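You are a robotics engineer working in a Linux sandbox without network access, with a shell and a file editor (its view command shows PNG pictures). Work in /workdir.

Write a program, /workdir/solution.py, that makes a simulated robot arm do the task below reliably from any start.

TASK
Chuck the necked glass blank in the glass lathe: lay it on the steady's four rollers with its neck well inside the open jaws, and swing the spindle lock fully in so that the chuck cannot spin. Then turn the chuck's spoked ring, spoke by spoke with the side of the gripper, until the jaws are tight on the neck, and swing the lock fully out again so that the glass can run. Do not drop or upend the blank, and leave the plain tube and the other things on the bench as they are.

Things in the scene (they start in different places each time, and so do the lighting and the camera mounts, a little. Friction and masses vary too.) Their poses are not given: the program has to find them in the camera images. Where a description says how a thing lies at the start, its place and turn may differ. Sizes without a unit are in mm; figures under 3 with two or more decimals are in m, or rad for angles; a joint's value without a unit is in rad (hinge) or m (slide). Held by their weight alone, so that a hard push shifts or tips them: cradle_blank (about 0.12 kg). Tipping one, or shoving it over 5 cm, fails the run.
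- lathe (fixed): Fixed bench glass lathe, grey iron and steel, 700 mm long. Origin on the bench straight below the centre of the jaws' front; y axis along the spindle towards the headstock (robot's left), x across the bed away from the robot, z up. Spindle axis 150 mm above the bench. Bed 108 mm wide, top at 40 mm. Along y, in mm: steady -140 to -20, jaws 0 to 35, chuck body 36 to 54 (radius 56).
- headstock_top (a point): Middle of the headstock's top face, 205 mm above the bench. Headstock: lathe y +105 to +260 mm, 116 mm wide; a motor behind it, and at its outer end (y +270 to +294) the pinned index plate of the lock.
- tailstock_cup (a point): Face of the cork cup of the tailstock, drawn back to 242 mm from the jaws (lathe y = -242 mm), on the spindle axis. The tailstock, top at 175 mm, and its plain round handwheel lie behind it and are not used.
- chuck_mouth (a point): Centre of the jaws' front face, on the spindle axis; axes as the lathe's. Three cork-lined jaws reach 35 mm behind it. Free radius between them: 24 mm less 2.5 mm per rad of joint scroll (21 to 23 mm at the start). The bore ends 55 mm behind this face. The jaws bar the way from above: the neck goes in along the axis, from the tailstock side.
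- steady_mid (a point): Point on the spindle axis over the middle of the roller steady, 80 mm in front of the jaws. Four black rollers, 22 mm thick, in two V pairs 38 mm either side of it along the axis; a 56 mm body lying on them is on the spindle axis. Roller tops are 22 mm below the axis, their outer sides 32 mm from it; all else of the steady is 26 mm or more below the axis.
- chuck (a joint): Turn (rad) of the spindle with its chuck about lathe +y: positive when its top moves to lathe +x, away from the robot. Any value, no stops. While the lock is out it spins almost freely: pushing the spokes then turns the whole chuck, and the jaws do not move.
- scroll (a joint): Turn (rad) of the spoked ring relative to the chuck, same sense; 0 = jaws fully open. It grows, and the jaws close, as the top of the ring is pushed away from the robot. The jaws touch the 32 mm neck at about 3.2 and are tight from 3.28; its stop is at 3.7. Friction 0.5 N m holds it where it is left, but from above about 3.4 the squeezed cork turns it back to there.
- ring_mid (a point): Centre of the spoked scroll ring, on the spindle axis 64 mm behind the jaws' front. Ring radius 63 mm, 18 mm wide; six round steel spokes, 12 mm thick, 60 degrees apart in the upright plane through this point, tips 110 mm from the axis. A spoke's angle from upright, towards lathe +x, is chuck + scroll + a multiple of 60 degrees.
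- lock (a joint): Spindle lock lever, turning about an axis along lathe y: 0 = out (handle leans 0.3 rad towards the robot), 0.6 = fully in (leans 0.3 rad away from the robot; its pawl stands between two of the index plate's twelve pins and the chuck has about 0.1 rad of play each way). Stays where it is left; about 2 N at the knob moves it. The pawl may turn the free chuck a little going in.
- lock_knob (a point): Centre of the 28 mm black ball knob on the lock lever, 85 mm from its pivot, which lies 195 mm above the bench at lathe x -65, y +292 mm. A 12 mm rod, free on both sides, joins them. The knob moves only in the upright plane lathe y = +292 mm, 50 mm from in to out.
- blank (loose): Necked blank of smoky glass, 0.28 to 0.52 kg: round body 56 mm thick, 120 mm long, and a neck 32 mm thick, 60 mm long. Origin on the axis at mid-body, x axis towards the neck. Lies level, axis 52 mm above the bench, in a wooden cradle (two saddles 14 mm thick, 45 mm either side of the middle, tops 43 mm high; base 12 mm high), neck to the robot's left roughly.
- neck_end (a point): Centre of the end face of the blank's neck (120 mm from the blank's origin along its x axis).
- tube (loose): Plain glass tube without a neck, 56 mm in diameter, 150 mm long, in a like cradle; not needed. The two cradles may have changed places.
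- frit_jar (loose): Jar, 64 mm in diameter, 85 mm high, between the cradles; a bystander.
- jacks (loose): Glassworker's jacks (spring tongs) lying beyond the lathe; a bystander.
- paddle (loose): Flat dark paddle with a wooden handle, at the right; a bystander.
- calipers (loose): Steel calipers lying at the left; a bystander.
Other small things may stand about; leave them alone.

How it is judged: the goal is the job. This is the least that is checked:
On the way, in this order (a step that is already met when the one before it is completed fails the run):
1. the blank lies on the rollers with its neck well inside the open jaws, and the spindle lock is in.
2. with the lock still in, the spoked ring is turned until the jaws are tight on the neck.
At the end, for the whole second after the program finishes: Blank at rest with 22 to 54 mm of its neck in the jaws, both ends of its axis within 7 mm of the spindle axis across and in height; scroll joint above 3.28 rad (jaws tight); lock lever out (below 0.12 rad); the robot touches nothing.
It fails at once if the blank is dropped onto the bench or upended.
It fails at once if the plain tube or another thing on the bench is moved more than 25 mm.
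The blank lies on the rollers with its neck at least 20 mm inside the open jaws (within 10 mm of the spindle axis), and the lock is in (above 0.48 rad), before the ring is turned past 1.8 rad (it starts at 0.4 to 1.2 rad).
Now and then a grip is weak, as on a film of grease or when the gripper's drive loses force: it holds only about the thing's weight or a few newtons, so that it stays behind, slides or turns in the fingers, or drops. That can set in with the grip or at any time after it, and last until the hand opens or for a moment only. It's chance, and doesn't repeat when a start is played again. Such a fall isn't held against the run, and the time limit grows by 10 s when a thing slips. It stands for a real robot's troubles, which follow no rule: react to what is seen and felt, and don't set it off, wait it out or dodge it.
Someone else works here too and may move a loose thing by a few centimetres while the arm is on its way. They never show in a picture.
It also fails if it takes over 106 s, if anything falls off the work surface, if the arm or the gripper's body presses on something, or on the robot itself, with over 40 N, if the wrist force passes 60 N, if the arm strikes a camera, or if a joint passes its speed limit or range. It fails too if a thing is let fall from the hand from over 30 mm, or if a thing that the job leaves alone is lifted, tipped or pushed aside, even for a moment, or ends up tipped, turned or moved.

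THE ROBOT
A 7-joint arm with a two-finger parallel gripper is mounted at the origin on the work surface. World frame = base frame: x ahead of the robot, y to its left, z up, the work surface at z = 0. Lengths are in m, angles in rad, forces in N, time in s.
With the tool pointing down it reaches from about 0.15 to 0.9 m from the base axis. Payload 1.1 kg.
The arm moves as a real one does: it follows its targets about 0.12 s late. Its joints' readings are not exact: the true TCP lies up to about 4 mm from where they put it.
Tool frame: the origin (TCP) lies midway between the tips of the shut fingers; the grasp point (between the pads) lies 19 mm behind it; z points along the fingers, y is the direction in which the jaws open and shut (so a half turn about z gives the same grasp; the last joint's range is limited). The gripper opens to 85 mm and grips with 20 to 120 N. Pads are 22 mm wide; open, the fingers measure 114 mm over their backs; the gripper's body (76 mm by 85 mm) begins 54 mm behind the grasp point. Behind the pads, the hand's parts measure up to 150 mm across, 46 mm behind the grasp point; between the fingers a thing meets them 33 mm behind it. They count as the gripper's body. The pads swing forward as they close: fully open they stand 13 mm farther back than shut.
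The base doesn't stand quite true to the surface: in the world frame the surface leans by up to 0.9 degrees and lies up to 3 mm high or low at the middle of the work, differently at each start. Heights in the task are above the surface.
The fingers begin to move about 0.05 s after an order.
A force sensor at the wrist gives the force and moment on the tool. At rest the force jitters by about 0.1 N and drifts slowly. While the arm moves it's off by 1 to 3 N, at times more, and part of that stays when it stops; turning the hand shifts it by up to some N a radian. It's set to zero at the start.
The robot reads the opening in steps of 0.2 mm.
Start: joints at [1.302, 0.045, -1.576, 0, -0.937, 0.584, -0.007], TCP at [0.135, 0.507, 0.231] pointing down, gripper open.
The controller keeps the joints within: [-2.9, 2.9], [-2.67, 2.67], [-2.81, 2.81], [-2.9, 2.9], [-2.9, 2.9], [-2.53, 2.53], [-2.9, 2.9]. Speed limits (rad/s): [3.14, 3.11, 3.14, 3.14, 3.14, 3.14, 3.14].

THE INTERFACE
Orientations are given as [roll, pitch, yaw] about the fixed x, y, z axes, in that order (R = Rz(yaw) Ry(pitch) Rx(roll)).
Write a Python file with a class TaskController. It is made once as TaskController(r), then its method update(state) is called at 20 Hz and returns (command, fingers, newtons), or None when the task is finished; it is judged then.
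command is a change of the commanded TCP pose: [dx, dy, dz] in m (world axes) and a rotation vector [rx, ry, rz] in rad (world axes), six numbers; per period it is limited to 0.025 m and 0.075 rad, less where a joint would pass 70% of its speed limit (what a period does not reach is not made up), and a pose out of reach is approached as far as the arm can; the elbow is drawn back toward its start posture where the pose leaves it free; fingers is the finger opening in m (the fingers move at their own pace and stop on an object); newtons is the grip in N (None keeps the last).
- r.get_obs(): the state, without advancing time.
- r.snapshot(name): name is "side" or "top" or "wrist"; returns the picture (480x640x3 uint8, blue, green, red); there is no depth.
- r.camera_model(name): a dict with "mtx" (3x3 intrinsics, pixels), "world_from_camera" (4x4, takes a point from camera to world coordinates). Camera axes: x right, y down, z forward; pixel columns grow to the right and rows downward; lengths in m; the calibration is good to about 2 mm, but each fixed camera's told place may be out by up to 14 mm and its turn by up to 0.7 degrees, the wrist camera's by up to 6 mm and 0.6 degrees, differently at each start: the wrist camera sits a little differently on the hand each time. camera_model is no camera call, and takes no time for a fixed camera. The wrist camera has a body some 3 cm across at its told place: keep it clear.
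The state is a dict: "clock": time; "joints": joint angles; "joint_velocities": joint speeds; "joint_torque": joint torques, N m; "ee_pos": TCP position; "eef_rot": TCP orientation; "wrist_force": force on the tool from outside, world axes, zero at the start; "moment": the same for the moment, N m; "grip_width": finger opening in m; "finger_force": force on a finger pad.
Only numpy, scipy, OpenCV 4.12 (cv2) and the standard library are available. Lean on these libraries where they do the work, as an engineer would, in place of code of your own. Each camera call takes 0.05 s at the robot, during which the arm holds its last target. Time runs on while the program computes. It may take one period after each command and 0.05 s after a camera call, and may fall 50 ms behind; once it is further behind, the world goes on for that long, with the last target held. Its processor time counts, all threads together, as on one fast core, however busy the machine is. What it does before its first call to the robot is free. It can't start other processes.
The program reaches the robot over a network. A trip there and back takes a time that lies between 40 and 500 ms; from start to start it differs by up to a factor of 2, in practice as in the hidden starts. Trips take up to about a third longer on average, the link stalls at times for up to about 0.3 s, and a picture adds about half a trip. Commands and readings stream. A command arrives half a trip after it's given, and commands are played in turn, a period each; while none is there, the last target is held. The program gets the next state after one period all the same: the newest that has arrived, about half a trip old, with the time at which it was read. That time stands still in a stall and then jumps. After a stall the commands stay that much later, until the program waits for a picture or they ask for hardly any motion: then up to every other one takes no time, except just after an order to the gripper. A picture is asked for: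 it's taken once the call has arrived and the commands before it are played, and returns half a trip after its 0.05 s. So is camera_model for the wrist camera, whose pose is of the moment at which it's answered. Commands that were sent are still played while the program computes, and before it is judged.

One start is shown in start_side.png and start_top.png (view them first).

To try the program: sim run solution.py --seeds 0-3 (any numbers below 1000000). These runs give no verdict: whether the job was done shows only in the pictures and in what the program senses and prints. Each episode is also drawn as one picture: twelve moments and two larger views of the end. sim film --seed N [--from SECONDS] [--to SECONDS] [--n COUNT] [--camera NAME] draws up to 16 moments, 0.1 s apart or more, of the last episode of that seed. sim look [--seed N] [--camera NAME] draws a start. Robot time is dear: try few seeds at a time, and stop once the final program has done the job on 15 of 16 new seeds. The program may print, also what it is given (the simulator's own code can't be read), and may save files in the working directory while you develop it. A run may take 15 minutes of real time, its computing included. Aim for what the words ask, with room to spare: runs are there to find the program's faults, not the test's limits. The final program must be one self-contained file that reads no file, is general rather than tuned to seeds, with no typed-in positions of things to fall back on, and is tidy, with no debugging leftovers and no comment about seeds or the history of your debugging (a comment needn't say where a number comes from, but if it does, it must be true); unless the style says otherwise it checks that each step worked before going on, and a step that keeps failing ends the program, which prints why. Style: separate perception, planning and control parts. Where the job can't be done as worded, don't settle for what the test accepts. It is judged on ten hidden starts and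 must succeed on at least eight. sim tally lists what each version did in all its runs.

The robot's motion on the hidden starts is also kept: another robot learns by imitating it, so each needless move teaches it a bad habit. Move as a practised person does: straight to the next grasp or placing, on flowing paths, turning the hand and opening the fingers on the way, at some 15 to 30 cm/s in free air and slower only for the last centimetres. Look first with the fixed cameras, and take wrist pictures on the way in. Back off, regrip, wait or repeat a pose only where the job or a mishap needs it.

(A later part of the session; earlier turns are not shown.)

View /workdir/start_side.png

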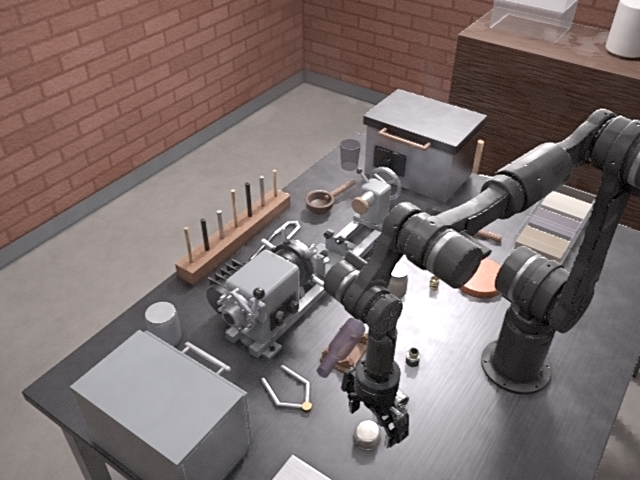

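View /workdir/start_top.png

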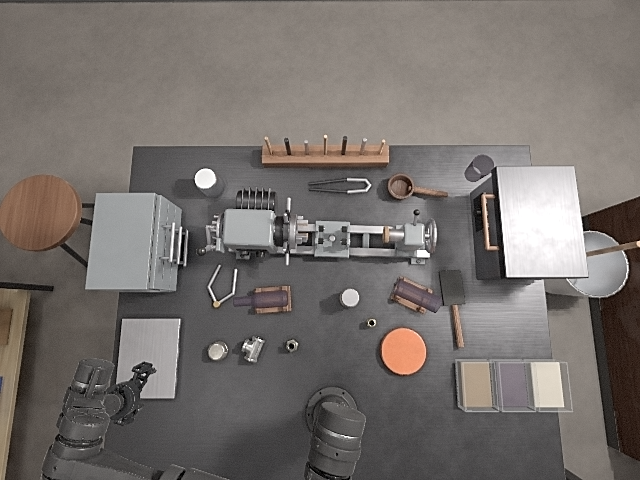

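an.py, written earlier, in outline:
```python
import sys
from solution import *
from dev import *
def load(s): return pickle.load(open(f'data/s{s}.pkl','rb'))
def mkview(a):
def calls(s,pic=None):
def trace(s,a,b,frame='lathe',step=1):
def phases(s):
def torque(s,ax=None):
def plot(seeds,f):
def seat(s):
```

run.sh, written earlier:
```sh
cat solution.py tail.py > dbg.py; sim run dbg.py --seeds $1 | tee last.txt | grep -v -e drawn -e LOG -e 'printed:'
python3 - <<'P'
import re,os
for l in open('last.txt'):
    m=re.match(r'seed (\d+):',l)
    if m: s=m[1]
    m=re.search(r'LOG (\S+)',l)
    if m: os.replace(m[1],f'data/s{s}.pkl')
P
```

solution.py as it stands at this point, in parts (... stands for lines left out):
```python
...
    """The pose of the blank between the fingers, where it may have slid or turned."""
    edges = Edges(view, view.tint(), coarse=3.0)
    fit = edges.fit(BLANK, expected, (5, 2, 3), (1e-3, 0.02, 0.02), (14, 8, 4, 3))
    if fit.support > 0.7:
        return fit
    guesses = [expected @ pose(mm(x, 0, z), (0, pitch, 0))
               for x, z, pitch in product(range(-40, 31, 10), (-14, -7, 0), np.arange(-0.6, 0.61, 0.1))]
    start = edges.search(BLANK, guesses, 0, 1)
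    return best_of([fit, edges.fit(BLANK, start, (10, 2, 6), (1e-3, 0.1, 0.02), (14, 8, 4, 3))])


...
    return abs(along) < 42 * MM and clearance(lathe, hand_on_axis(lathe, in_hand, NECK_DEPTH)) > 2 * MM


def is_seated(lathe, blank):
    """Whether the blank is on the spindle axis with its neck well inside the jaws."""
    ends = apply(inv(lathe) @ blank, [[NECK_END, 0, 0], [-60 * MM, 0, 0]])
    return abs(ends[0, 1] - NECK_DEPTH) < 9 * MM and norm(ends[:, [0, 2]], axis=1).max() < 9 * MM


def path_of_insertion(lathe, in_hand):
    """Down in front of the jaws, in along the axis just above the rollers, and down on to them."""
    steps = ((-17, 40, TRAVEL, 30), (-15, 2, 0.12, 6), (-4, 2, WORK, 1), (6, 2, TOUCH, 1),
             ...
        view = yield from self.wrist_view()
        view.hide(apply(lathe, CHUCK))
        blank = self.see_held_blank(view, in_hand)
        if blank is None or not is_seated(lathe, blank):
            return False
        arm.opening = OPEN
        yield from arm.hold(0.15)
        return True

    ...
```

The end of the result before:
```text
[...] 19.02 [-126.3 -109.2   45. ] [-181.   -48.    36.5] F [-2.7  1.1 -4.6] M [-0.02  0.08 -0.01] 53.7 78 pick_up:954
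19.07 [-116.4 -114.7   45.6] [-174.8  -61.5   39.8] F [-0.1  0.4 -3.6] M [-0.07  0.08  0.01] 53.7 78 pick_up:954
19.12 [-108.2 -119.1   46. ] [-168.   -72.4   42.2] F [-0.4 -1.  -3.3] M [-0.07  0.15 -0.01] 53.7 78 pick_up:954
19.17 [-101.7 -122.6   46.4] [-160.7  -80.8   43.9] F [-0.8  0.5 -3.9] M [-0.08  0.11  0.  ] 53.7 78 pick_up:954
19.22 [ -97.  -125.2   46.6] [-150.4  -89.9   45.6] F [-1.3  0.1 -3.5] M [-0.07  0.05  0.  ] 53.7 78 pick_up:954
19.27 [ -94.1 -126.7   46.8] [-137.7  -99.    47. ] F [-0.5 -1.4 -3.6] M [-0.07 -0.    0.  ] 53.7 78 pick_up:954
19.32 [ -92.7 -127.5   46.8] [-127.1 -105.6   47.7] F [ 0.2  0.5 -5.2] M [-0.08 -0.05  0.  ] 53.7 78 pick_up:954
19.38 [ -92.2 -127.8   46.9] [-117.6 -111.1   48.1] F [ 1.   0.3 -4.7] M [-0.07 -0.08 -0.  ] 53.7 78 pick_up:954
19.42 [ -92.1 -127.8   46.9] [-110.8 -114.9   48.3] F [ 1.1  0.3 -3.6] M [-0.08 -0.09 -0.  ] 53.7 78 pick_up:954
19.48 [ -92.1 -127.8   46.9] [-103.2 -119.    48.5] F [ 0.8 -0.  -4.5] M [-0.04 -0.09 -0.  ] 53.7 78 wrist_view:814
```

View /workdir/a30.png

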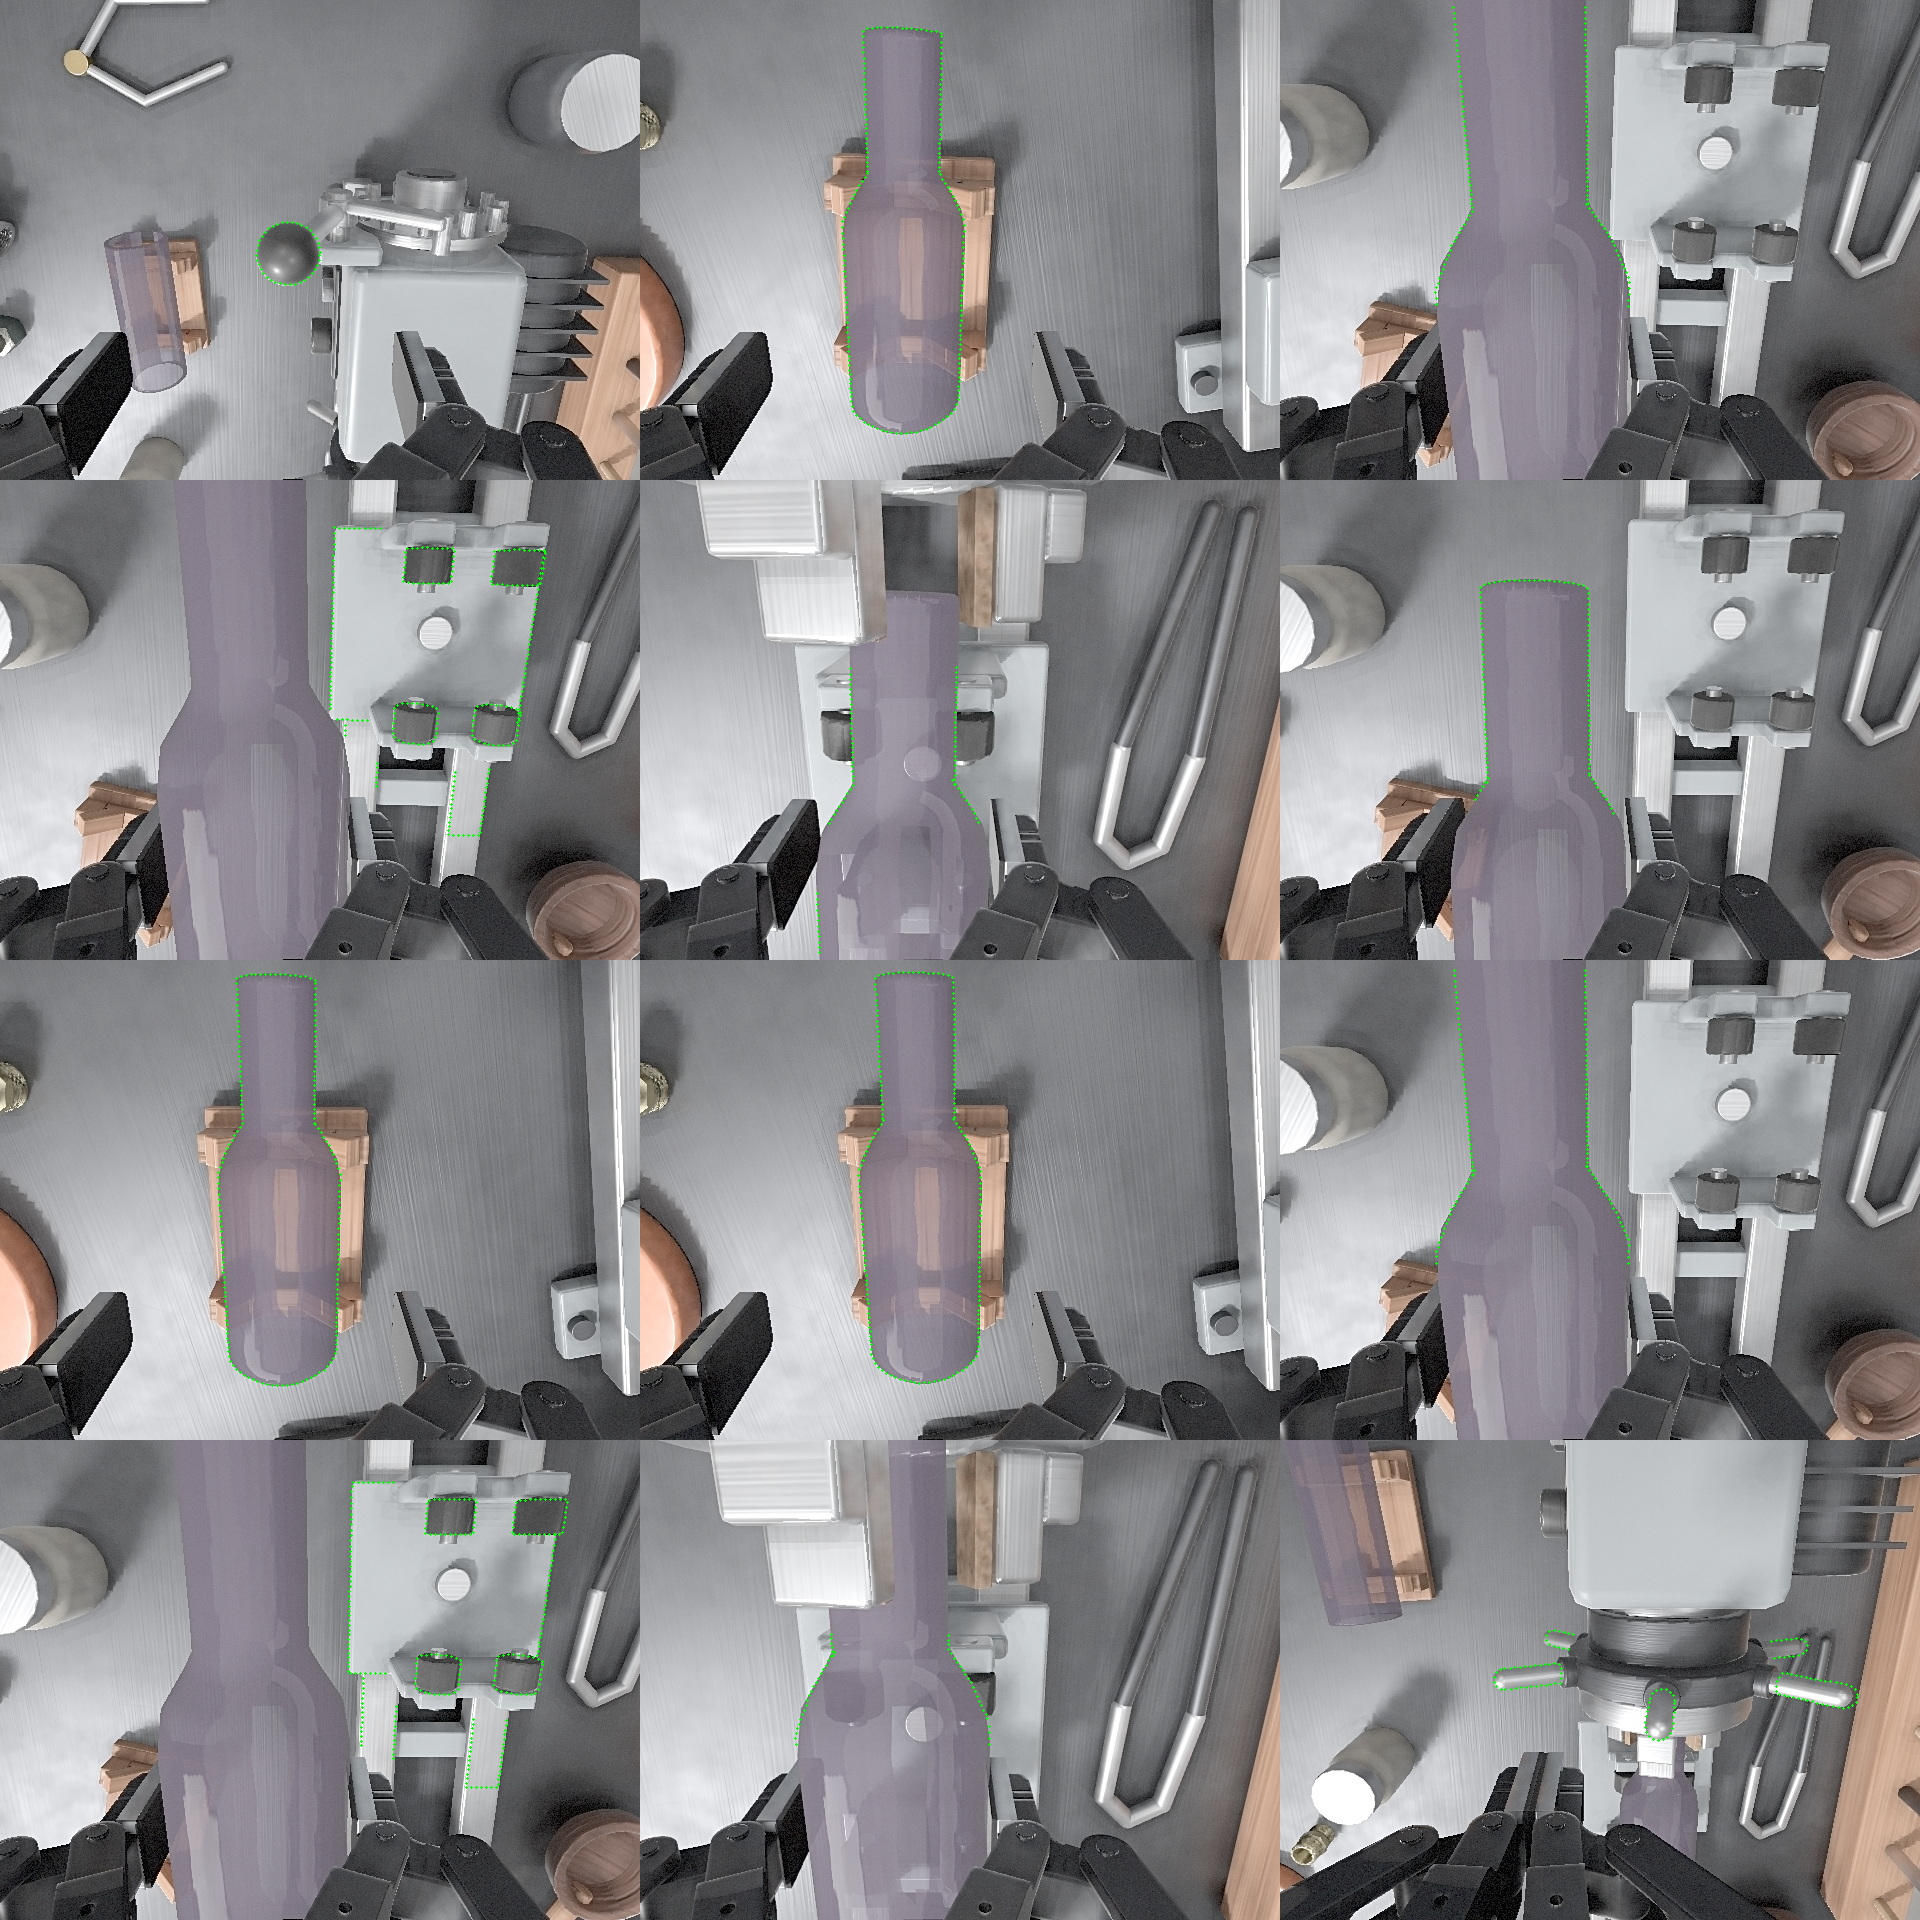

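```bash
cd /workdir; python3 - <<'E'
s=open('solution.py').read()
def rep(a,b):
    global s
    assert s.count(a)==1,(s.count(a),a); s=s.replace(a,b)
def between(a,b,new):
    global s
    i=s.index(a); j=s.index(b,i) if b else len(s); s=s[:i]+new+s[j:]
rep("    if fit.support > 0.7:\n","    if fit.support > 0.75:\n")
rep("    return best_of([fit, edges.fit(BLANK, start, (10, 2, 6), (1e-3, 0.1, 0.02), (14, 8, 4, 3))])","    slid = edges.fit(BLANK, start, (10, 2, 6), (1e-3, 0.1, 0.02), (14, 8, 4, 3))\n    return slid if slid.support > fit.support + 0.08 else fit")
between("def is_seated","def path_of_insertion",'''def seating(lathe, blank):
    """How deep the neck is in the jaws, and how far the blank's ends are from the spindle axis."""
    ends = apply(inv(lathe) @ blank, [[NECK_END, 0, 0], [-60 * MM, 0, 0]])
    return ends[0, 1], norm(ends[:, [0, 2]], axis=1).max()


def is_seated(lathe, blank):
    """Whether the blank is on the spindle axis with its neck well inside the jaws."""
    depth, off_axis = seating(lathe, blank)
    return abs(depth - NECK_DEPTH) < 9 * MM and off_axis < 9 * MM


def would_stay(lathe, blank):
    """Whether the rollers and the jaws would carry the blank if it were let go."""
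    depth, off_axis = seating(lathe, blank)
    return depth > 10 * MM and off_axis < 20 * MM


''')
rep('''        if blank is None or not is_seated(lathe, blank):
            return False
        arm.opening = OPEN
''','''        if blank is None or not would_stay(lathe, blank):
            return False
        if not is_seated(lathe, blank):
            raise Mishap("the blank slid in the fingers on its way into the jaws")
        arm.opening = OPEN
''')
open('solution.py','w').write(s)
E
awk 'length>120{print FILENAME": "FNR}' solution.py; sed -n '/^# =* planning/,$p' solution.py
```

```bash
cd /workdir; sed -n '/^def path_of_stroke/,/^    def survey(self/p' solution.py; echo "insert 1.75 5 0.058" > inject.txt; sh run.sh 30; rm inject.txt;  python3 -c "
from an import *
calls(30);phases(30);brief(30)"
```

```text
solution.py: 499
# ====================================================================== planning

# A pose to pass, the speed (m/s) on the way to it, how far from it the corner may be cut,
# the finger opening to take on the way (None keeps it), and how far the commands may lead the readings.
Waypoint = namedtuple("Waypoint", "pose speed blend opening lead", defaults=(0.0, None, np.inf))

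TRAVEL, NEAR, WORK, TOUCH = 0.28, 0.15, 0.07, 0.022
ACCELERATION = 0.8
TURN_RADIUS = 0.25               # metres of path that count as much as a radian of turn
GRASP_ALONG, GRASP_DEPTH = 10 * MM, 18 * MM
NECK_DEPTH = 40 * MM
KNOB_DEPTH = 25 * MM             # of the knob's centre behind the TCP
FRONT_LANE = -205 * MM           # the hand passes the spokes here at any height
ABOVE_SPOKES = 128 * MM
# Spoke angles from upright: the earliest at which one is taken, where a stroke ends, and how far it may go on.
FIRST_SPOKE, STROKE_END, STROKE_LIMIT = -0.75, 0.78, 0.95
STROKE_START = STROKE_END - SPOKE_PITCH

# The hand as balls (x, y, z, radius) in the tool frame; the last is the camera.
FINGER_BALLS = (49, -22, 9), (52, -42, 11), (62, -65, 13), (55, -90, 14)
HAND_BALLS = MM * np.array([(x, s * y, z, r) for s in (-1, 1) for x in (-7, 7) for y, z, r in FINGER_BALLS]
                           + [(0, 0, z, 45) for z in (-110, -150, -190, -230)] + [(80, 21, -143, 24)])
# The lathe as boxes (low corner, high corner) in its own frame, without the spokes.
LATHE_BOXES = MM * np.array([
    ((-62, -380, -150), (62, 300, -98)), ((-58, 105, -150), (58, 300, 55)), ((-82, 120, -90), (0, 240, 5)),
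    ((-88, 255, 20), (0, 302, 65)), ((-56, 0, -56), (56, 105, 56)), ((-36, -140, -150), (36, -20, -22)),
    ((-50, -390, -150), (50, -242, 50))])


def trajectory(start, waypoints):
    """A smooth path through the waypoints, one row per period: position, turn from the start, leg number."""
    corners = np.array([np.r_[T[:3, 3], TURN_RADIUS * rotvec_of(T @ inv(start))]
                        for T in [start] + [w.pose for w in waypoints]])
    points, limits, legs = [corners[0]], [0.0], [0]
    for k, waypoint in enumerate(waypoints, 1):
        corner, following = corners[k], corners[min(k + 1, len(waypoints))]
        before, after = points[-1] - corner, following - corner
        cut = min(waypoint.blend, 0.9 * norm(before), 0.6 * norm(after))
        enter, leave = (corner + side * cut / max(norm(side), 1e-9) for side in (before, after))
        line = np.linspace(points[-1], enter, int(norm(enter - points[-1]) / (2 * MM)) + 3)[1:]
        points += list(line)
        limits += [waypoint.speed] * len(line)
        if cut > 0.1 * MM:
            t = np.linspace(0, 1, int(cut / MM) + 3)[1:, None]
            bend = norm(enter + leave - 2 * corner) / cut
            points += list((1 - t) ** 2 * enter + 2 * t * (1 - t) * corner + t ** 2 * leave)
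            limits += [min(waypoint.speed, np.sqrt(2 * ACCELERATION * cut / max(bend, 1e-6)))] * len(t)
        legs += [k - 1] * (len(points) - len(legs))
    points, speeds = np.array(points), np.array(limits[:-1] + [0.0])
    steps = np.maximum(norm(np.diff(points, axis=0), axis=1), 1e-9)
    gain = 2 * ACCELERATION * np.r_[0, np.cumsum(steps)]
    speeding_up = np.minimum.accumulate(speeds ** 2 - gain) + gain
    slowing_down = np.minimum.accumulate((speeds ** 2 + gain)[::-1])[::-1] - gain
    speeds = np.sqrt(np.maximum(np.minimum(speeding_up, slowing_down), 0))
    times = np.r_[0, np.cumsum(2 * steps / (speeds[1:] + speeds[:-1]))]
    ticks = np.clip(np.arange(-1, np.ceil(times[-1] / PERIOD) + 2) * PERIOD, 0, times[-1])
    path = uniform_filter1d(interp1d(times, points, axis=0)(ticks), 3, axis=0, mode="nearest")
    return np.c_[path / np.repeat([1, TURN_RADIUS], 3), np.interp(ticks, times, legs)]


def hand_at(lathe, place):
    """The tool pointing down at a place in the lathe's frame, jaws across the bed, camera to the headstock."""
    return lathe @ pose(place) @ ALONG_SPINDLE @ POINT_DOWN


def place_of(lathe, T):
    return apply(inv(lathe), T[:3, 3])


def backed_off(tool, distance):
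    return tool @ pose((0, 0, -distance))


def clearance(lathe, tool):
    """The gap between the open hand and the lathe."""
    centres, radii = apply(inv(lathe) @ tool, HAND_BALLS[:, :3]), HAND_BALLS[:, 3]
    outside = np.maximum(LATHE_BOXES[:, :1] - centres, centres - LATHE_BOXES[:, 1:]).clip(0)
    to_spokes = np.hypot((np.hypot(centres[:, 0], centres[:, 2]) - 110 * MM).clip(0),
                         (np.abs(centres[:, 1] - RING_MID[1]) - 6 * MM).clip(0))
    return (np.minimum(norm(outside, axis=2).min(0), to_spokes) - radii).min()


def plan_grasp(lathe, blank):
    """The tool's pose round the blank's centre of mass, leaning about its axis just enough to clear the lathe."""
    options = []
    for lean in np.radians([0, -8, 8, -16, 16, -24, 24, -32, 32]):
        grasp = upright(blank) @ pose((GRASP_ALONG, 0, 0), (lean, 0, 0)) @ POINT_DOWN @ pose((0, 0, GRASP_DEPTH))
        gap = min(clearance(lathe, backed_off(grasp, d)) for d in mm(0, 30, 60, 90, 120))
        options.append((min(gap, 14 * MM), grasp))
    return max(options, key=lambda option: option[0])[1]


def knob_hand(lathe, lock, direction, gap=0.0):
    """The open hand astride the knob, the pad that pushes it in this direction a gap away from it."""
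    reach = direction * (OPEN / 2 - KNOB_RADIUS - gap)
    return hand_at(lathe, knob_place(lock) + [reach, 0, -KNOB_DEPTH])


def knob_view(lathe):
    return backed_off(knob_hand(lathe, LOCK_OUT, 1, 14 * MM), 65 * MM)


def path_to_knob(lathe):
    view = knob_view(lathe)
    return [Waypoint(pose(-0.15 * lathe[:3, 0]) @ view, TRAVEL, 0.12), Waypoint(view, TRAVEL)]


def path_over_knob(lathe, lock, direction):
    return [Waypoint(backed_off(knob_hand(lathe, lock, direction, 9 * MM), 55 * MM), TRAVEL, 0.03, OPEN)]


def path_of_swing(lathe, start, end):
    """Down beside the knob, then along its arc until it presses lightly on the stop.

    Going in, the hand is slow from where the pawl may land on a pin.
    """
    direction = np.sign(end - start)
    slow_from = max(start, LOCK_ON_PIN - 0.03) if end == LOCK_IN else LOCK_OUT + 0.04
    path = [Waypoint(knob_hand(lathe, start, direction, 9 * MM), NEAR, 0.008)]
    path += [Waypoint(knob_hand(lathe, lock, direction), WORK, 0.004) for lock in np.linspace(start, slow_from, 3)]
    return path + [Waypoint(knob_hand(lathe, end, direction, -3 * MM), TOUCH, lead=16 * MM if end == LOCK_IN else np.inf)]


def path_off_knob(lathe, lock, direction):
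    free = knob_hand(lathe, lock, direction, 8 * MM)
    return [Waypoint(free, NEAR, 0.007), Waypoint(backed_off(free, 55 * MM), TRAVEL, 0.02)]


def blank_view(grasp):
    return backed_off(grasp, 80 * MM)


def path_to_blank(lathe, tool, grasp):
    """From above the lathe or the bench to the pose for the picture of the blank."""
    view, above = blank_view(grasp), backed_off(grasp, 170 * MM)
    here, goal = place_of(lathe, tool), place_of(lathe, above)
    if norm(np.cross(tool[:3, 3] - grasp[:3, 3], grasp[:3, 2])) < 60 * MM:
        return [Waypoint(view, TRAVEL, 0, OPEN)]
    path = [Waypoint(above, TRAVEL, 0.07, OPEN), Waypoint(view, TRAVEL)]
    if here[0] > FRONT_LANE and max(here[1], goal[1]) > 0:
        # Out into the lane in front of the lathe, so as to pass the headstock and the spokes.
        ahead = np.clip(goal[1], here[1] - 150 * MM, here[1] + 150 * MM)
        lane = [FRONT_LANE + 30 * MM, ahead, here[2] - 10 * MM] if here[1] > 0 else [FRONT_LANE, *here[1:]]
        path.insert(0, Waypoint(hand_at(lathe, lane), TRAVEL, 0.07))
    return path


def path_aside(tool, home):
    """Up and back towards the start, out of the top camera's view of the bench."""
    return [Waypoint(pose((0, 0, max(0.34 - T[2, 3], 0))) @ T, TRAVEL, 0.05) for T in (tool, home)]


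def path_to_grasp(grasp):
    return [Waypoint(backed_off(grasp, 48 * MM), NEAR, 0.012), Waypoint(grasp, 0.1)]


def steady_view(lathe):
    """The pose from which the camera sees the steady beside the held blank."""
    return hand_at(lathe, mm(-100, -130, 50))


def lies_on_steady(lathe, T):
    x, _, z = place_of(lathe, T)
    return abs(x) < 30 * MM and z > -50 * MM


def path_off_steady(lathe, tool):
    """Draw the neck out of the jaws and lift the blank back to the view of the steady."""
    drawn_back = pose(lathe[:3, :3] @ [0, min(-130 * MM - place_of(lathe, tool)[1], 0), 3 * MM]) @ tool
    return [Waypoint(drawn_back, WORK, 0.005), Waypoint(pose(mm(0, 0, 50)) @ drawn_back, NEAR, 0.03),
            Waypoint(steady_view(lathe), TRAVEL)]


def path_to_steady(lathe, grasp):
    """Lift the blank above the things on the bench and carry it round the spokes."""
    if lies_on_steady(lathe, grasp):
        return path_off_steady(lathe, grasp)
    x, y, _ = place_of(lathe, grasp)
    high = grasp.copy()
    high[:3, 3] = apply(lathe, [min(x, FRONT_LANE) if y > -100 * MM else x, y, 10 * MM])
    path = [Waypoint(backed_off(grasp, 45 * MM), NEAR, 0.02), Waypoint(high, TRAVEL, 0.045)]
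    if y > -20 * MM:
        path.append(Waypoint(hand_at(lathe, [FRONT_LANE + 15 * MM, -80 * MM, 45 * MM]), TRAVEL, 0.06))
    return path + [Waypoint(steady_view(lathe), TRAVEL)]


def path_from_steady(lathe, tool):
    """Carry the blank back and set it down with the hand at this pose."""
    way_back = [w._replace(speed=TRAVEL) for w in path_to_steady(lathe, tool)[-2::-1]]
    return way_back + [Waypoint(backed_off(tool, 15 * MM), WORK, 0.002), Waypoint(tool, TOUCH)]


def blank_on_axis(lathe, depth, raised=0.0):
    """The blank along the spindle, the end of its neck this deep in the jaws."""
    return lathe @ pose((0, depth - NECK_END, raised)) @ ALONG_SPINDLE


def hand_on_axis(lathe, in_hand, depth, raised=0.0):
    """The tool's pose, upright across the bed, that holds the blank along the spindle."""
    held = inv(POINT_DOWN) @ in_hand
    roll = np.arctan2(held[2, 1], held[2, 2])
    return blank_on_axis(lathe, depth, raised) @ pose(rotvec=(roll, 0, 0)) @ inv(in_hand)


def can_insert(lathe, in_hand):
    """Whether the fingers are on the blank's body and will keep clear of the lathe."""
    along = inv(in_hand)[0, 3]
    return abs(along) < 42 * MM and clearance(lathe, hand_on_axis(lathe, in_hand, NECK_DEPTH)) > 2 * MM


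def seating(lathe, blank):
    """How deep the neck is in the jaws, and how far the blank's ends are from the spindle axis."""
    ends = apply(inv(lathe) @ blank, [[NECK_END, 0, 0], [-60 * MM, 0, 0]])
    return ends[0, 1], norm(ends[:, [0, 2]], axis=1).max()


def is_seated(lathe, blank):
    """Whether the blank is on the spindle axis with its neck well inside the jaws."""
    depth, off_axis = seating(lathe, blank)
    return abs(depth - NECK_DEPTH) < 9 * MM and off_axis < 9 * MM


def would_stay(lathe, blank):
    """Whether the rollers and the jaws would carry the blank if it were let go."""
    depth, off_axis = seating(lathe, blank)
    return depth > 10 * MM and off_axis < 20 * MM


def path_of_insertion(lathe, in_hand):
    """Down in front of the jaws, in along the axis just above the rollers, and down on to them."""
    steps = ((-17, 40, TRAVEL, 30), (-15, 2, 0.12, 6), (-4, 2, WORK, 1), (6, 2, TOUCH, 1),
             (NECK_DEPTH / MM, 2, WORK, 2), (NECK_DEPTH / MM, -3, TOUCH, 0))
    return [Waypoint(hand_on_axis(lathe, in_hand, depth * MM, raised * MM), speed, blend * MM)
            for depth, raised, speed, blend in steps]


def path_off_blank(lathe, tool):
    """Up from the rollers and over the spokes, shutting the fingers."""
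    return [Waypoint(backed_off(tool, 50 * MM), NEAR, 0.01), Waypoint(backed_off(tool, 95 * MM), TRAVEL, 0.04),
            Waypoint(hand_at(lathe, mm(-40, 0, 140)), TRAVEL, 0.04, SHUT)]


def path_to_ring_view(lathe):
    return [Waypoint(hand_at(lathe, mm(-60, 64, 140)), TRAVEL, 0, SHUT)]


def spoke_contact(angle):
    """Where, from the ring's centre, the upright shut fingers' tip is when their back touches a spoke.

    A spoke that leans towards the fingers rests its round tip on them; one that leans away rests its shaft.
    """
    s, c = np.sin(angle), np.cos(angle)
    if angle < 0:
        return mm(104 * s - 20, 0, 104 * c - 20)
    return mm(94 * s - 6 * c - 14, 0, 94 * c + 6 * s - 10)


def spoke_hand(lathe, angle, offset=(0, 0, 0)):
    """The hand at a spoke. It leans with a spoke that points so far towards it that it would wedge."""
    lean = min(angle - STROKE_START, 0)
    return hand_at(lathe @ pose(RING_MID, (0, lean, 0)), spoke_contact(angle - lean) + offset)


def pushed_angle(lathe, tool):
    """The angle of the spoke that the fingers are pushing."""
    local = inv(lathe) @ tool
    lean = np.arctan2(-local[0, 2], -local[2, 2])
    angles = np.linspace(-0.8, 1.2, 41)
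    reach = local[0, 3] * np.cos(lean) - local[2, 3] * np.sin(lean)
    return lean + np.interp(reach, [spoke_contact(a)[0] for a in angles], angles)


def path_behind_spoke(lathe, angle):
    """Down into the gap behind a spoke."""
    return [Waypoint(spoke_hand(lathe, angle, mm(-16, 0, 46)), TRAVEL, 0.025),
            Waypoint(spoke_hand(lathe, angle, mm(-11, 0, 0)), NEAR, 0.008)]


def path_of_stroke(lathe, start, end, careful_from=-np.inf):
    """Push a spoke from one angle to another, slower from where the jaws may meet the neck."""
    path = []
    for angle in np.linspace(start, end, int((end - start) / 0.12) + 2):
        hand = spoke_hand(lathe, angle)
        if angle > careful_from:
            path.append(Waypoint(hand, 0.05, 0.004, lead=28 * MM))
        else:
            path.append(Waypoint(hand, 0.2 if start < angle < STROKE_START else 0.09, 0.004))
    return path


def path_of_nudge(lathe, angle):
    """Turn the free chuck by somewhat less than half the pitch of the pins, too slowly for it to run on."""
    return path_behind_spoke(lathe, angle) + [Waypoint(spoke_hand(lathe, angle, mm(-4, 0, 0)), WORK, 0.002),
                                              Waypoint(spoke_hand(lathe, angle + 0.2), 0.03)]


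def path_off_spoke(lathe, tool):
    """Back from the spoke and up above the tips."""
    x, y, z = place_of(lathe, tool)
    return [Waypoint(hand_at(lathe, [x - 9 * MM, y, z + 9 * MM]), NEAR, 0.008),
            Waypoint(hand_at(lathe, [min(x - 20 * MM, 18 * MM), y, ABOVE_SPOKES]), TRAVEL, 0.03)]


# ======================================================================= control

SENSOR_TO_TCP = 183 * MM
CLOSING_GRIP, CARRYING_GRIP = 25.0, 70.0


def never():
    return False


class Arm:
    """Plays paths as commands. Its moves are generators that yield one command per period."""

    def __init__(self, state):
        self.readings = deque(maxlen=3)
        self.sense(state)
        self.target = self.tool
        self.opening, self.grip = OPEN, CLOSING_GRIP

    def sense(self, state):
        self.tool = pose(state["ee_pos"], Rotation.from_euler("xyz", state["eef_rot"]).as_rotvec())
        self.width = state["grip_width"]
        self.still = np.abs(state["joint_velocities"]).max() < 0.02
< truncated lines 328-437 >
...)
        yield from self.chuck_blank(path_off_knob(self.lock_frame, LOCK_IN, 1), self.top_error @ blank)
        yield from self.tighten()
        yield from self.unlock_spindle()
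        print("Done: the blank is chucked and the lock is out.")

    # ------------------------------------------------------------------ looking

    def fixed_view(self, name):
        model = self.robot.camera_model(name)
        return View(self.robot.snapshot(name), model["mtx"], model["world_from_camera"])

    def wrist_view(self):
        yield from self.arm.hold(0.1)
        image = self.robot.snapshot("wrist")
        self.arm.readings.clear()
        self.arm.sense(self.robot.get_obs())
        view = View(image, self.wrist_mtx, self.arm.tool @ self.mount)
        view.hide_fingers(self.arm.tool, self.arm.width)
        return view

    def survey(self):
        """Find the lathe and the blank from above, and the wrist camera's place on the hand."""
        top = self.fixed_view("top")
        self.lathe = survey_lathe(top)
        blank = survey_blank(top, CRADLE_HEIGHT)
        if blank is None:
            raise JobError("the blank is not to be seen in the top picture")
        image, model = self.robot.snapshot("wrist"), self.robot.camera_model("wrist")
        self.arm.sense(self.robot.get_obs())
        self.wrist_mtx = model["mtx"]
        self.mount = wrist_mount(image, self.wrist_mtx, inv(self.arm.tool) @ model["world_from_camera"])
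        return blank

    def look_for(self, name, locate, least_support):
        """Locate a thing in a wrist picture, shifting the hand for another if it is not clearly seen."""
        for _ in range(self.TRIES - 1):
            fit = locate((yield from self.wrist_view()))
            if fit.support > least_support:
                return fit.pose
            yield from self.arm.move([Waypoint(pose(mm(-15, 0, 8)) @ self.arm.target, NEAR)])
        raise JobError(f"{name} cannot be made out in the wrist pictures")

    # ----------------------------------------------------------------- the lock

    def find_lock(self):
        """Go to the knob; where it is seen also tells by how much the top camera is out."""
        yield from self.arm.move(path_to_knob(self.lathe))
        knob = yield from self.look_for("the lock's knob", lambda view: locate_knob(view, self.lathe), 0.55)
        self.top_error = pose(knob[:3, 3] - apply(self.lathe, knob_place(LOCK_OUT)))
        self.lathe = self.lock_frame = self.top_error @ self.lathe

    def lock_spindle(self):
        """Swing the lock in. If its pawl lands squarely on a pin, turn the chuck a little and swing again."""
        frame, lead_in, start = self.lock_frame, [], LOCK_OUT
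        for _ in range(self.TRIES):
            if (yield from self.swing_lock(lead_in, start, LOCK_IN)):
                return
            print("Mishap: the lock's pawl stands on a pin.")
            start = LOCK_ON_PIN
            lathe, angle = yield from self.find_spoke(path_off_knob(frame, start, 1), 9)
            if (yield from self.arm.move(path_of_nudge(lathe, angle), self.arm.pushing(15))):
                yield from self.arm.give_way()
            lead_in = path_off_spoke(lathe, self.arm.target) + path_over_knob(frame, start, 1)
        raise JobError("the lock does not go in")

    def unlock_spindle(self):
        frame = self.lock_frame
        lead_in = path_off_spoke(self.lathe, self.arm.target) + path_over_knob(frame, LOCK_IN, -1)
        for _ in range(self.TRIES):
            if (yield from self.swing_lock(lead_in, LOCK_IN, LOCK_OUT)):
                yield from self.arm.move(path_off_knob(frame, LOCK_OUT, -1))
                return
            lead_in = []
        raise JobError("the lock does not come out")

    def swing_lock(self, lead_in, start, end):
        """Push the lever; returns whether its stop is felt where the stop should be."""
        arm, frame, direction = self.arm, self.lock_frame, np.sign(end - start)
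        forward = direction * frame[:3, 0]
        at_stop = knob_hand(frame, end, direction)[:3, 3]

        def to_go():
            return (at_stop - arm.tool[:3, 3]) @ forward

        def push():
            return np.cross(arm.tool[:3, 2], arm.moment) @ forward / (SENSOR_TO_TCP - KNOB_DEPTH)

        def stop_felt():
            return to_go() < 5 * MM and arm.still and push() > 5.0

        yield from arm.move(lead_in + path_of_swing(frame, start, end),
                            lambda: push() > (9 if to_go() < 25 * MM else 18))
        for overlap in mm(3.5, 6, 8):
            if (yield from arm.hold(0.7, stop_felt)):
                return True
            if push() > 9:
                break
            yield from arm.move([Waypoint(knob_hand(frame, end, direction, -overlap), TOUCH)], lambda: push() > 12)
        yield from arm.give_way()
        return False

    # ---------------------------------------------------------------- the blank

    def chuck_blank(self, lead_in, blank):
        """Take the blank and lay it on the rollers; find it and start again after a mishap."""
        for mishaps in range(self.TRIES):
            try:
                if mishaps:
                    blank = yield from self.find_again(blank, thorough=mishaps > 1)
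                blank = yield from self.approach_blank([] if mishaps else lead_in, blank, cradled=not mishaps)
                if not is_seated(self.lathe, blank):
                    in_hand = yield from self.pick_up(blank)
                    yield from self.lay_in(in_hand, blank)
                return
            except Mishap as mishap:
                print(f"Mishap: {mishap}.")
        raise JobError("the blank could not be laid in the lathe")

    def see_lying_blank(self, guess, cradled):
        view = yield from self.wrist_view()
        view.hide(apply(self.lathe, CHUCK))
        return locate_lying_blank(view, guess, cradled)

    def approach_blank(self, lead_in, guess, cradled):
        """Go above the blank and return its pose. One that has fallen must be seen to lie still."""
        arm = self.arm
        for _ in range(2 * self.TRIES):
            if guess[:2, 0] @ guess[:2, 3] < -0.93 * norm(guess[:2, 3]):
                raise JobError("the blank's neck points at the robot, beyond the turn of the wrist")
            tool = lead_in[-1].pose if lead_in else arm.target
            yield from arm.move(lead_in + path_to_blank(self.lathe, tool, plan_grasp(self.lathe, guess)))
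            blank = yield from self.see_lying_blank(guess, cradled)
            if blank is None:
                raise Mishap("the blank is not where it was seen")
            if cradled or norm(blank[:3, 3] - guess[:3, 3]) < 3 * MM:
                return blank
            guess = blank
        raise Mishap("the blank keeps rolling")

    def has_lost_blank(self):
        return self.arm.width < 46 * MM

    def pick_up(self, blank):
        """Grasp the blank and carry it to the steady; returns its pose in the hand."""
        arm = self.arm
        grasp = plan_grasp(self.lathe, blank)
        if (yield from arm.move(path_to_grasp(grasp), arm.pushing(9))):
            yield from arm.give_way()
            raise Mishap("the hand met something on its way down")
        arm.opening, arm.grip = SHUT, CLOSING_GRIP
        yield from arm.hold(0.2)
        arm.grip = CARRYING_GRIP
        if (yield from arm.move(path_to_steady(self.lathe, grasp), self.has_lost_blank)):
            raise Mishap("the blank slipped out of the fingers")
        return inv(grasp) @ blank

    def see_held_blank(self, view, in_hand):
        """The held blank's pose in the world, or None if it hangs in the fingers beyond recognition."""
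        if self.has_lost_blank():
            raise Mishap("the blank slipped out of the fingers")
        held = locate_held_blank(view, self.arm.tool @ in_hand)
        return held.pose if held.support > 0.45 else None

    def lay_in(self, in_hand, source):
        """Line the held blank up with the spindle, slide its neck into the jaws and let go."""
        arm = self.arm
        for _ in range(self.TRIES - 1):
            view = yield from self.wrist_view()
            blank = self.see_held_blank(view, in_hand)
            if blank is not None:
                in_hand = inv(arm.tool) @ blank
            if blank is None or not can_insert(self.lathe, in_hand):
                break
            for part in BLANK:
                view.hide(apply(blank, part.points))
            steady = locate_steady(view, self.lathe)
            if steady.support < 0.5:
                yield from arm.move([Waypoint(pose(mm(-15, 0, 8)) @ arm.target, NEAR)])
                continue
            self.lathe = steady.pose
            if (yield from self.insert(in_hand)):
                return
            yield from arm.move(path_off_steady(self.lathe, arm.target), self.has_lost_blank)
        yield from arm.move(path_from_steady(self.lathe, source @ inv(in_hand)), arm.pushing(8))
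        raise Mishap("the blank, held as it was, could not be put into the jaws")

    def insert(self, in_hand):
        """Slide the neck in, and let go if the blank is seen to be seated; returns whether it was."""
        arm, lathe = self.arm, self.lathe
        pushing = arm.pushing(11)
        if (yield from arm.move(path_of_insertion(lathe, in_hand), lambda: pushing() or self.has_lost_blank())):
            yield from arm.give_way()
        view = yield from self.wrist_view()
        view.hide(apply(lathe, CHUCK))
        blank = self.see_held_blank(view, in_hand)
        if blank is None or not would_stay(lathe, blank):
            return False
        if not is_seated(lathe, blank):
            raise Mishap("the blank slid in the fingers on its way into the jaws")
        arm.opening = OPEN
        yield from arm.hold(0.15)
        return True

    def find_again(self, last_seen, thorough):
        """Open the hand and look for the blank: below the hand, from the fixed cameras, then with the arm aside."""
        arm, lathe = self.arm, self.lathe
        arm.opening = OPEN
        yield from arm.hold(0.3)
        if lies_on_steady(lathe, arm.target):
            last_seen = blank_on_axis(lathe, place_of(lathe, arm.target)[1] + NECK_END - GRASP_ALONG)
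        above = blank_view(plan_grasp(lathe, last_seen))
        if norm(arm.target[:3, 3] - above[:3, 3]) < 0.1:
            yield from arm.move([Waypoint(above, NEAR)])
            if (blank := (yield from self.see_lying_blank(last_seen, False))) is not None:
                return blank
        if not thorough:
            yield from arm.hold(0.5)
            for camera in ("top", "side"):
                if (blank := self.survey_fallen_blank(camera)) is not None:
                    return blank
        yield from arm.move(path_aside(arm.target, self.home))
        if (blank := self.survey_fallen_blank("top")) is None:
            raise JobError("the blank is lost from sight")
        return blank

    def survey_fallen_blank(self, camera):
        """The blank's rough pose: on the bench or in its cradle, or else on top of the lathe."""
        view = self.fixed_view(camera)
        if camera == "top":
            view.camera = self.top_error @ view.camera
        blank = survey_blank(view, (BODY_RADIUS + CRADLE_HEIGHT) / 2)
        if blank is not None and place_of(self.lathe, blank)[0] < -70 * MM:
            return blank
        blank = survey_blank(view, SPINDLE_HEIGHT)
        return blank if blank is not None and abs(place_of(self.lathe, blank)[0]) < 70 * MM else None

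    # ----------------------------------------------------------------- the ring

    def find_spoke(self, lead_in, doubt):
        """Go above the ring; returns the lathe's pose as seen there and the angle of the spoke to push."""
        yield from self.arm.move(lead_in + path_to_ring_view(self.lathe))
        ring = yield from self.look_for("the spokes", lambda view: locate_spokes(view, self.lathe, doubt), 0.55)
        lathe = pose(ring[:3, 3] - apply(self.lathe, RING_MID)) @ self.lathe
        return lathe, (rotvec_of(inv(lathe) @ ring)[1] - FIRST_SPOKE) % SPOKE_PITCH + FIRST_SPOKE

    def tighten(self):
        """Look at the spokes and turn the ring; look again if the hand does not meet them as it should."""
        arm = self.arm
        lead_in, free_turn = path_off_blank(self.lathe, arm.target), self.SURELY_FREE
        for _ in range(self.TRIES - 1):
            self.lathe, angle = yield from self.find_spoke(lead_in, 3)
            if (yield from self.push_spokes(angle, free_turn)):
                return
            print("Mishap: the spokes did not feel as expected.")
            yield from arm.give_way()
            lead_in, free_turn = path_off_spoke(self.lathe, arm.target), 0.0
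        raise JobError("the jaws could not be tightened")

    def push_spokes(self, angle, free_turn):
        """Push spoke after spoke until the torque shows that the cork is squeezed; returns whether it did."""
        arm, lathe = self.arm, self.lathe
        gauge, overloaded = RingGauge(arm, lathe), arm.pushing(28)
        origin = angle   # where the spoke in hand stood before the ring was turned

        def turn():
            return pushed_angle(lathe, arm.tool) - origin

        def resisted():
            jaws_free = turn() < free_turn
            gauge.note(jaws_free)
            return gauge.rise() > (2 if jaws_free else 1) * self.STOP_RISE or overloaded()

        path = path_behind_spoke(lathe, angle)
        while angle - origin < self.MOST_TURN:
            stopped = yield from arm.move(path + path_of_stroke(lathe, angle, STROKE_END, origin + free_turn), resisted)
            if stopped or STROKE_END - origin > free_turn:
                yield from arm.settle()
                reached = pushed_angle(lathe, arm.tool)
                astray = norm(arm.tool[:3, 3] - spoke_hand(lathe, reached)[:3, 3]) > 8 * MM
                if astray or gauge.torque() < 0.2 or stopped and turn() < free_turn:
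                    return False
                if (yield from self.nip_up(gauge)):
                    return True
            angle = pushed_angle(lathe, arm.target) - SPOKE_PITCH
            origin -= SPOKE_PITCH
            path = path_off_spoke(lathe, arm.target) + path_behind_spoke(lathe, angle)
        return False

    def nip_up(self, gauge):
        """Push on while the jaws are nearly tight and the stroke has room; returns whether they are tight."""
        arm, lathe = self.arm, self.lathe
        while gauge.rise() < self.TIGHT_RISE:
            angle = pushed_angle(lathe, arm.target)
            touched = gauge.rise() > self.TOUCH_RISE
            if angle > (STROKE_LIMIT if touched else STROKE_END) - 0.03:
                return False
            step = (self.TIGHT_RISE + 0.2 - gauge.rise()) / 2.5
            yield from arm.move(path_of_stroke(lathe, angle, min(angle + step, STROKE_LIMIT))[1:])
            yield from arm.settle()
        return True
```

```text
def path_of_stroke(lathe, start, end, careful_from=-np.inf):
    """Push a spoke from one angle to another, slower from where the jaws may meet the neck."""
    path = []
    for angle in np.linspace(start, end, int((end - start) / 0.12) + 2):
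        hand = spoke_hand(lathe, angle)
        if angle > careful_from:
            path.append(Waypoint(hand, 0.05, 0.004, lead=28 * MM))
        else:
            path.append(Waypoint(hand, 0.2 if start < angle < STROKE_START else 0.09, 0.004))
    return path


def path_of_nudge(lathe, angle):
    """Turn the free chuck by somewhat less than half the pitch of the pins, too slowly for it to run on."""
    return path_behind_spoke(lathe, angle) + [Waypoint(spoke_hand(lathe, angle, mm(-4, 0, 0)), WORK, 0.002),
                                              Waypoint(spoke_hand(lathe, angle + 0.2), 0.03)]


def path_off_spoke(lathe, tool):
    """Back from the spoke and up above the tips."""
    x, y, z = place_of(lathe, tool)
    return [Waypoint(hand_at(lathe, [x - 9 * MM, y, z + 9 * MM]), NEAR, 0.008),
            Waypoint(hand_at(lathe, [min(x - 20 * MM, 18 * MM), y, ABOVE_SPOKES]), TRAVEL, 0.03)]


# ======================================================================= control

SENSOR_TO_TCP = 183 * MM
CLOSING_GRIP, CARRYING_GRIP = 25.0, 70.0


def never():
    return False


class Arm:
    """Plays paths as commands. Its moves are generators that yield one command per period."""

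    def __init__(self, state):
        self.readings = deque(maxlen=3)
        self.sense(state)
        self.target = self.tool
        self.opening, self.grip = OPEN, CLOSING_GRIP

    def sense(self, state):
        self.tool = pose(state["ee_pos"], Rotation.from_euler("xyz", state["eef_rot"]).as_rotvec())
        self.width = state["grip_width"]
        self.still = np.abs(state["joint_velocities"]).max() < 0.02
        self.readings.append((state["wrist_force"], state["moment"]))
        self.force, self.moment = np.mean(self.readings, axis=0)

    def command(self, target):
        change = np.r_[target[:3, 3] - self.target[:3, 3], rotvec_of(target @ inv(self.target))]
        self.target = target
        return change, self.opening, self.grip

    def hold(self, seconds, until=never):
        """Keep still for a time, or until a condition is met; returns whether it was."""
        for _ in range(round(seconds / PERIOD)):
            if until():
                return True
            yield self.command(self.target)
        return until()

    def move(self, waypoints, stop=never):
        """Follow a path; returns whether it was cut short, by stop() or because the hand does not follow."""
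        start = self.target
        path = trajectory(start, waypoints)
        along = interp1d(np.arange(len(path)), path, axis=0)
        index, waited = 0.0, 0.0
        while index < len(path) - 1:
            if stop() or waited > 2.0:
                return True
            here, ahead = path[int(index)], path[int(index) + 1]
            passed = waypoints[:int(here[6]) + 1]
            heading = (ahead[:3] - here[:3]) / max(norm(ahead[:3] - here[:3]), 1e-9)
            pace = np.clip(3 * (1 - (self.target[:3, 3] - self.tool[:3, 3]) @ heading / passed[-1].lead), 0, 1)
            waited = waited + PERIOD if pace < 0.1 else 0.0
            index = min(index + pace, len(path) - 1)
            self.opening = next((w.opening for w in reversed(passed) if w.opening is not None), self.opening)
            row = along(index)
            target = pose(rotvec=row[3:6]) @ start
            target[:3, 3] = row[:3]
            yield self.command(target)
        return False

    def settle(self):
        """Wait for the readings to show that the last commands have been played."""
        yield from self.hold(0.2)
        yield from self.hold(0.8, lambda: self.still)

    def give_way(self):
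        """Take back the commands that have run ahead of a blocked hand."""
        position = self.tool[:3, 3]
        while norm(rest := position - self.target[:3, 3]) > 0.1 * MM:
            yield self.command(pose(rest * min(1, 12 * MM / norm(rest))) @ self.target)

    def pushing(self, newtons):
        """A stop condition: the force has changed by this much from now."""
        rest = self.force
        return lambda: norm(self.force - rest) > newtons


class RingGauge:
    """Feels the torque on the scroll ring, and how far it has risen above the ring's own friction."""

    def __init__(self, arm, lathe):
        self.arm, self.lathe = arm, lathe
        self.rest, self.age = (arm.force, arm.moment), 0
        self.friction = []

    def note(self, jaws_free):
        """Call once a period. The first readings are from before the hand set off, and give the zero."""
        self.age += 1
        if self.age <= 5:
            self.rest = self.arm.force, self.arm.moment
        elif jaws_free and (torque := self.torque()) > 0.3:
            self.friction.append(torque)

    def torque(self):
        """In N m. The sideways force is taken from the moment, which reads truer while the arm moves."""
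        local = inv(self.lathe) @ self.arm.tool
        force = (self.arm.force - self.rest[0]) @ self.arm.tool[:3, :3]
        moment = (self.arm.moment - self.rest[1]) @ self.arm.tool[:3, :3]
        contact = mm(0, 14, -15)
        force[1] = (contact[1] * force[2] - moment[0]) / (SENSOR_TO_TCP + contact[2])
        return -np.cross(apply(local, contact), local[:3, :3] @ force)[1]

    def rise(self):
        return self.torque() - (np.median(self.friction) if len(self.friction) > 5 else 0.6)


class TaskController:
    """The job, step by step."""
    TRIES = 4
    SURELY_FREE, MOST_TURN = 1.85, 3.7   # rad of the ring's turn: before the jaws can touch, and past its stop
    # N m above the ring's friction: the cork is touched; stop pushing; the jaws are tight.
    TOUCH_RISE, STOP_RISE, TIGHT_RISE = 0.15, 0.45, 0.6

    def __init__(self, r):
        self.robot = r
        self.arm = Arm(r.get_obs())
        self.home = self.arm.tool
        self.lathe = self.lock_frame = self.top_error = self.mount = self.wrist_mtx = None
        self.job = self.run()

    def update(self, state):
        self.arm.sense(state)
        try:
            return next(self.job, None)
        except JobError as error:
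            print(f"Stopped: {error}.")
            return None

    def run(self):
        blank = self.survey()
        yield from self.find_lock()
        yield from self.lock_spindle()
        yield from self.chuck_blank(path_off_knob(self.lock_frame, LOCK_IN, 1), self.top_error @ blank)
        yield from self.tighten()
        yield from self.unlock_spindle()
        print("Done: the blank is chucked and the lock is out.")

    # ------------------------------------------------------------------ looking

    def fixed_view(self, name):
        model = self.robot.camera_model(name)
        return View(self.robot.snapshot(name), model["mtx"], model["world_from_camera"])

    def wrist_view(self):
        yield from self.arm.hold(0.1)
        image = self.robot.snapshot("wrist")
        self.arm.readings.clear()
        self.arm.sense(self.robot.get_obs())
        view = View(image, self.wrist_mtx, self.arm.tool @ self.mount)
        view.hide_fingers(self.arm.tool, self.arm.width)
        return view

    def survey(self):
seed 30: ran (30.81 s, 0.59 s of it while the program computed)
  peaks (forces smoothed over 0.04 s; joint_speed as a share of its limit): {'wrist_N': 20.09, 'joint_speed': 0.24}
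    Done: the blank is chucked and the lock is out.
1 run
survey_lathe [632.35  37.71 150.     0.     0.     2.59] 0 0.12
survey_blank [ 415. -250.   52.    0.    0.   80.] 0 0.21
wrist_mount [  83.22   19.61 -145.12  -14.29  -13.95   89.38] 0 0.07
locate_knob 3.2 [547.69 340.35 270.78  -0.     0.     2.59] delta [19.24 14.16 -5.42  0.    0.    0.  ] 1.0 0.03
locate_lying_blank 9.4 [ 425.31 -238.02   47.63    0.05   -0.06   78.09] delta [-4.43  7.62  1.05 -0.   -0.07 -1.91] 1 0.1
locate_held_blank 12.8 [556.74 -91.79 213.74   0.22  -0.19  92.55] delta [-0.58  0.02  0.2  -0.   -0.11  0.01] 0.89 0.01
locate_steady 12.8 [641.32  48.38 148.66  -0.04  -0.01   1.23] delta [-9.79 -3.91  4.08 -0.04 -0.01 -1.36] 0.79 0.04
locate_held_blank 15.4 [643.26 -40.55 147.29  -0.41   0.15  90.92] delta [-9.37  0.14 -1.33 -0.    0.36 -0.33] 0.87 0.01
locate_spokes 17.4 [642.84 113.48 148.75   0.09 -12.5    1.14] delta [  2.92   1.05   0.14  -0.   -12.49  -0.09] 0.8 0.06
0.0 find_lock:861 | 3.1 wrist_view:827 | 3.2 swing_lock:905 | 5.8 swing_lock:908 | 5.9 approach_blank:945 | 9.4 wrist_view:827 | 9.4 pick_up:961 | 10.7 pick_up:965 | 10.9 pick_up:967 | 12.7 wrist_view:827 | 12.8 insert:1005 | 15.3 wrist_view:827 | 15.4 insert:1015 | 15.8 find_spoke:1055 | 17.3 wrist_view:827 | 17.4 push_spokes:1089 | 22.4 settle:745 | 22.6 settle:746 | 22.7 push_spokes:1089 | 25.3 settle:745 | 25.5 settle:746 | 25.7 swing_lock:905 | 28.4 swing_lock:908 | 28.6 unlock_spindle:885 | 29.4 
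30 knob 1.00 (19 14 -5) lying 1.00 (-4 8 1 p-0) held 0.89 (-1 0 0 p-0) stead 0.79 (-10 -4 4) held 0.87 (-9 0 -1 p0) spoke 0.80
    {'find_lock': 3, 'look_for': 2, 'swing_lock': 16, 'approach_blank': 11, 'see_lying_blank': 2, 'pick_up': 22, 'lay_in': 4, 'insert': 5, 'find_spoke': 3, 'push_spokes': 16, 'unlock_spindle': 9}
   30 pred [-2.8 39.4 -0.1] seen [  -2.2   30.    -2.2   -3.2 -150.    -1.2] 0.87 F [-0.5  0.3 -0.1] M [-0.   -0.01 -0.01] w -3.4 maxM 0.23
    torque end 1.36 max 1.36
```

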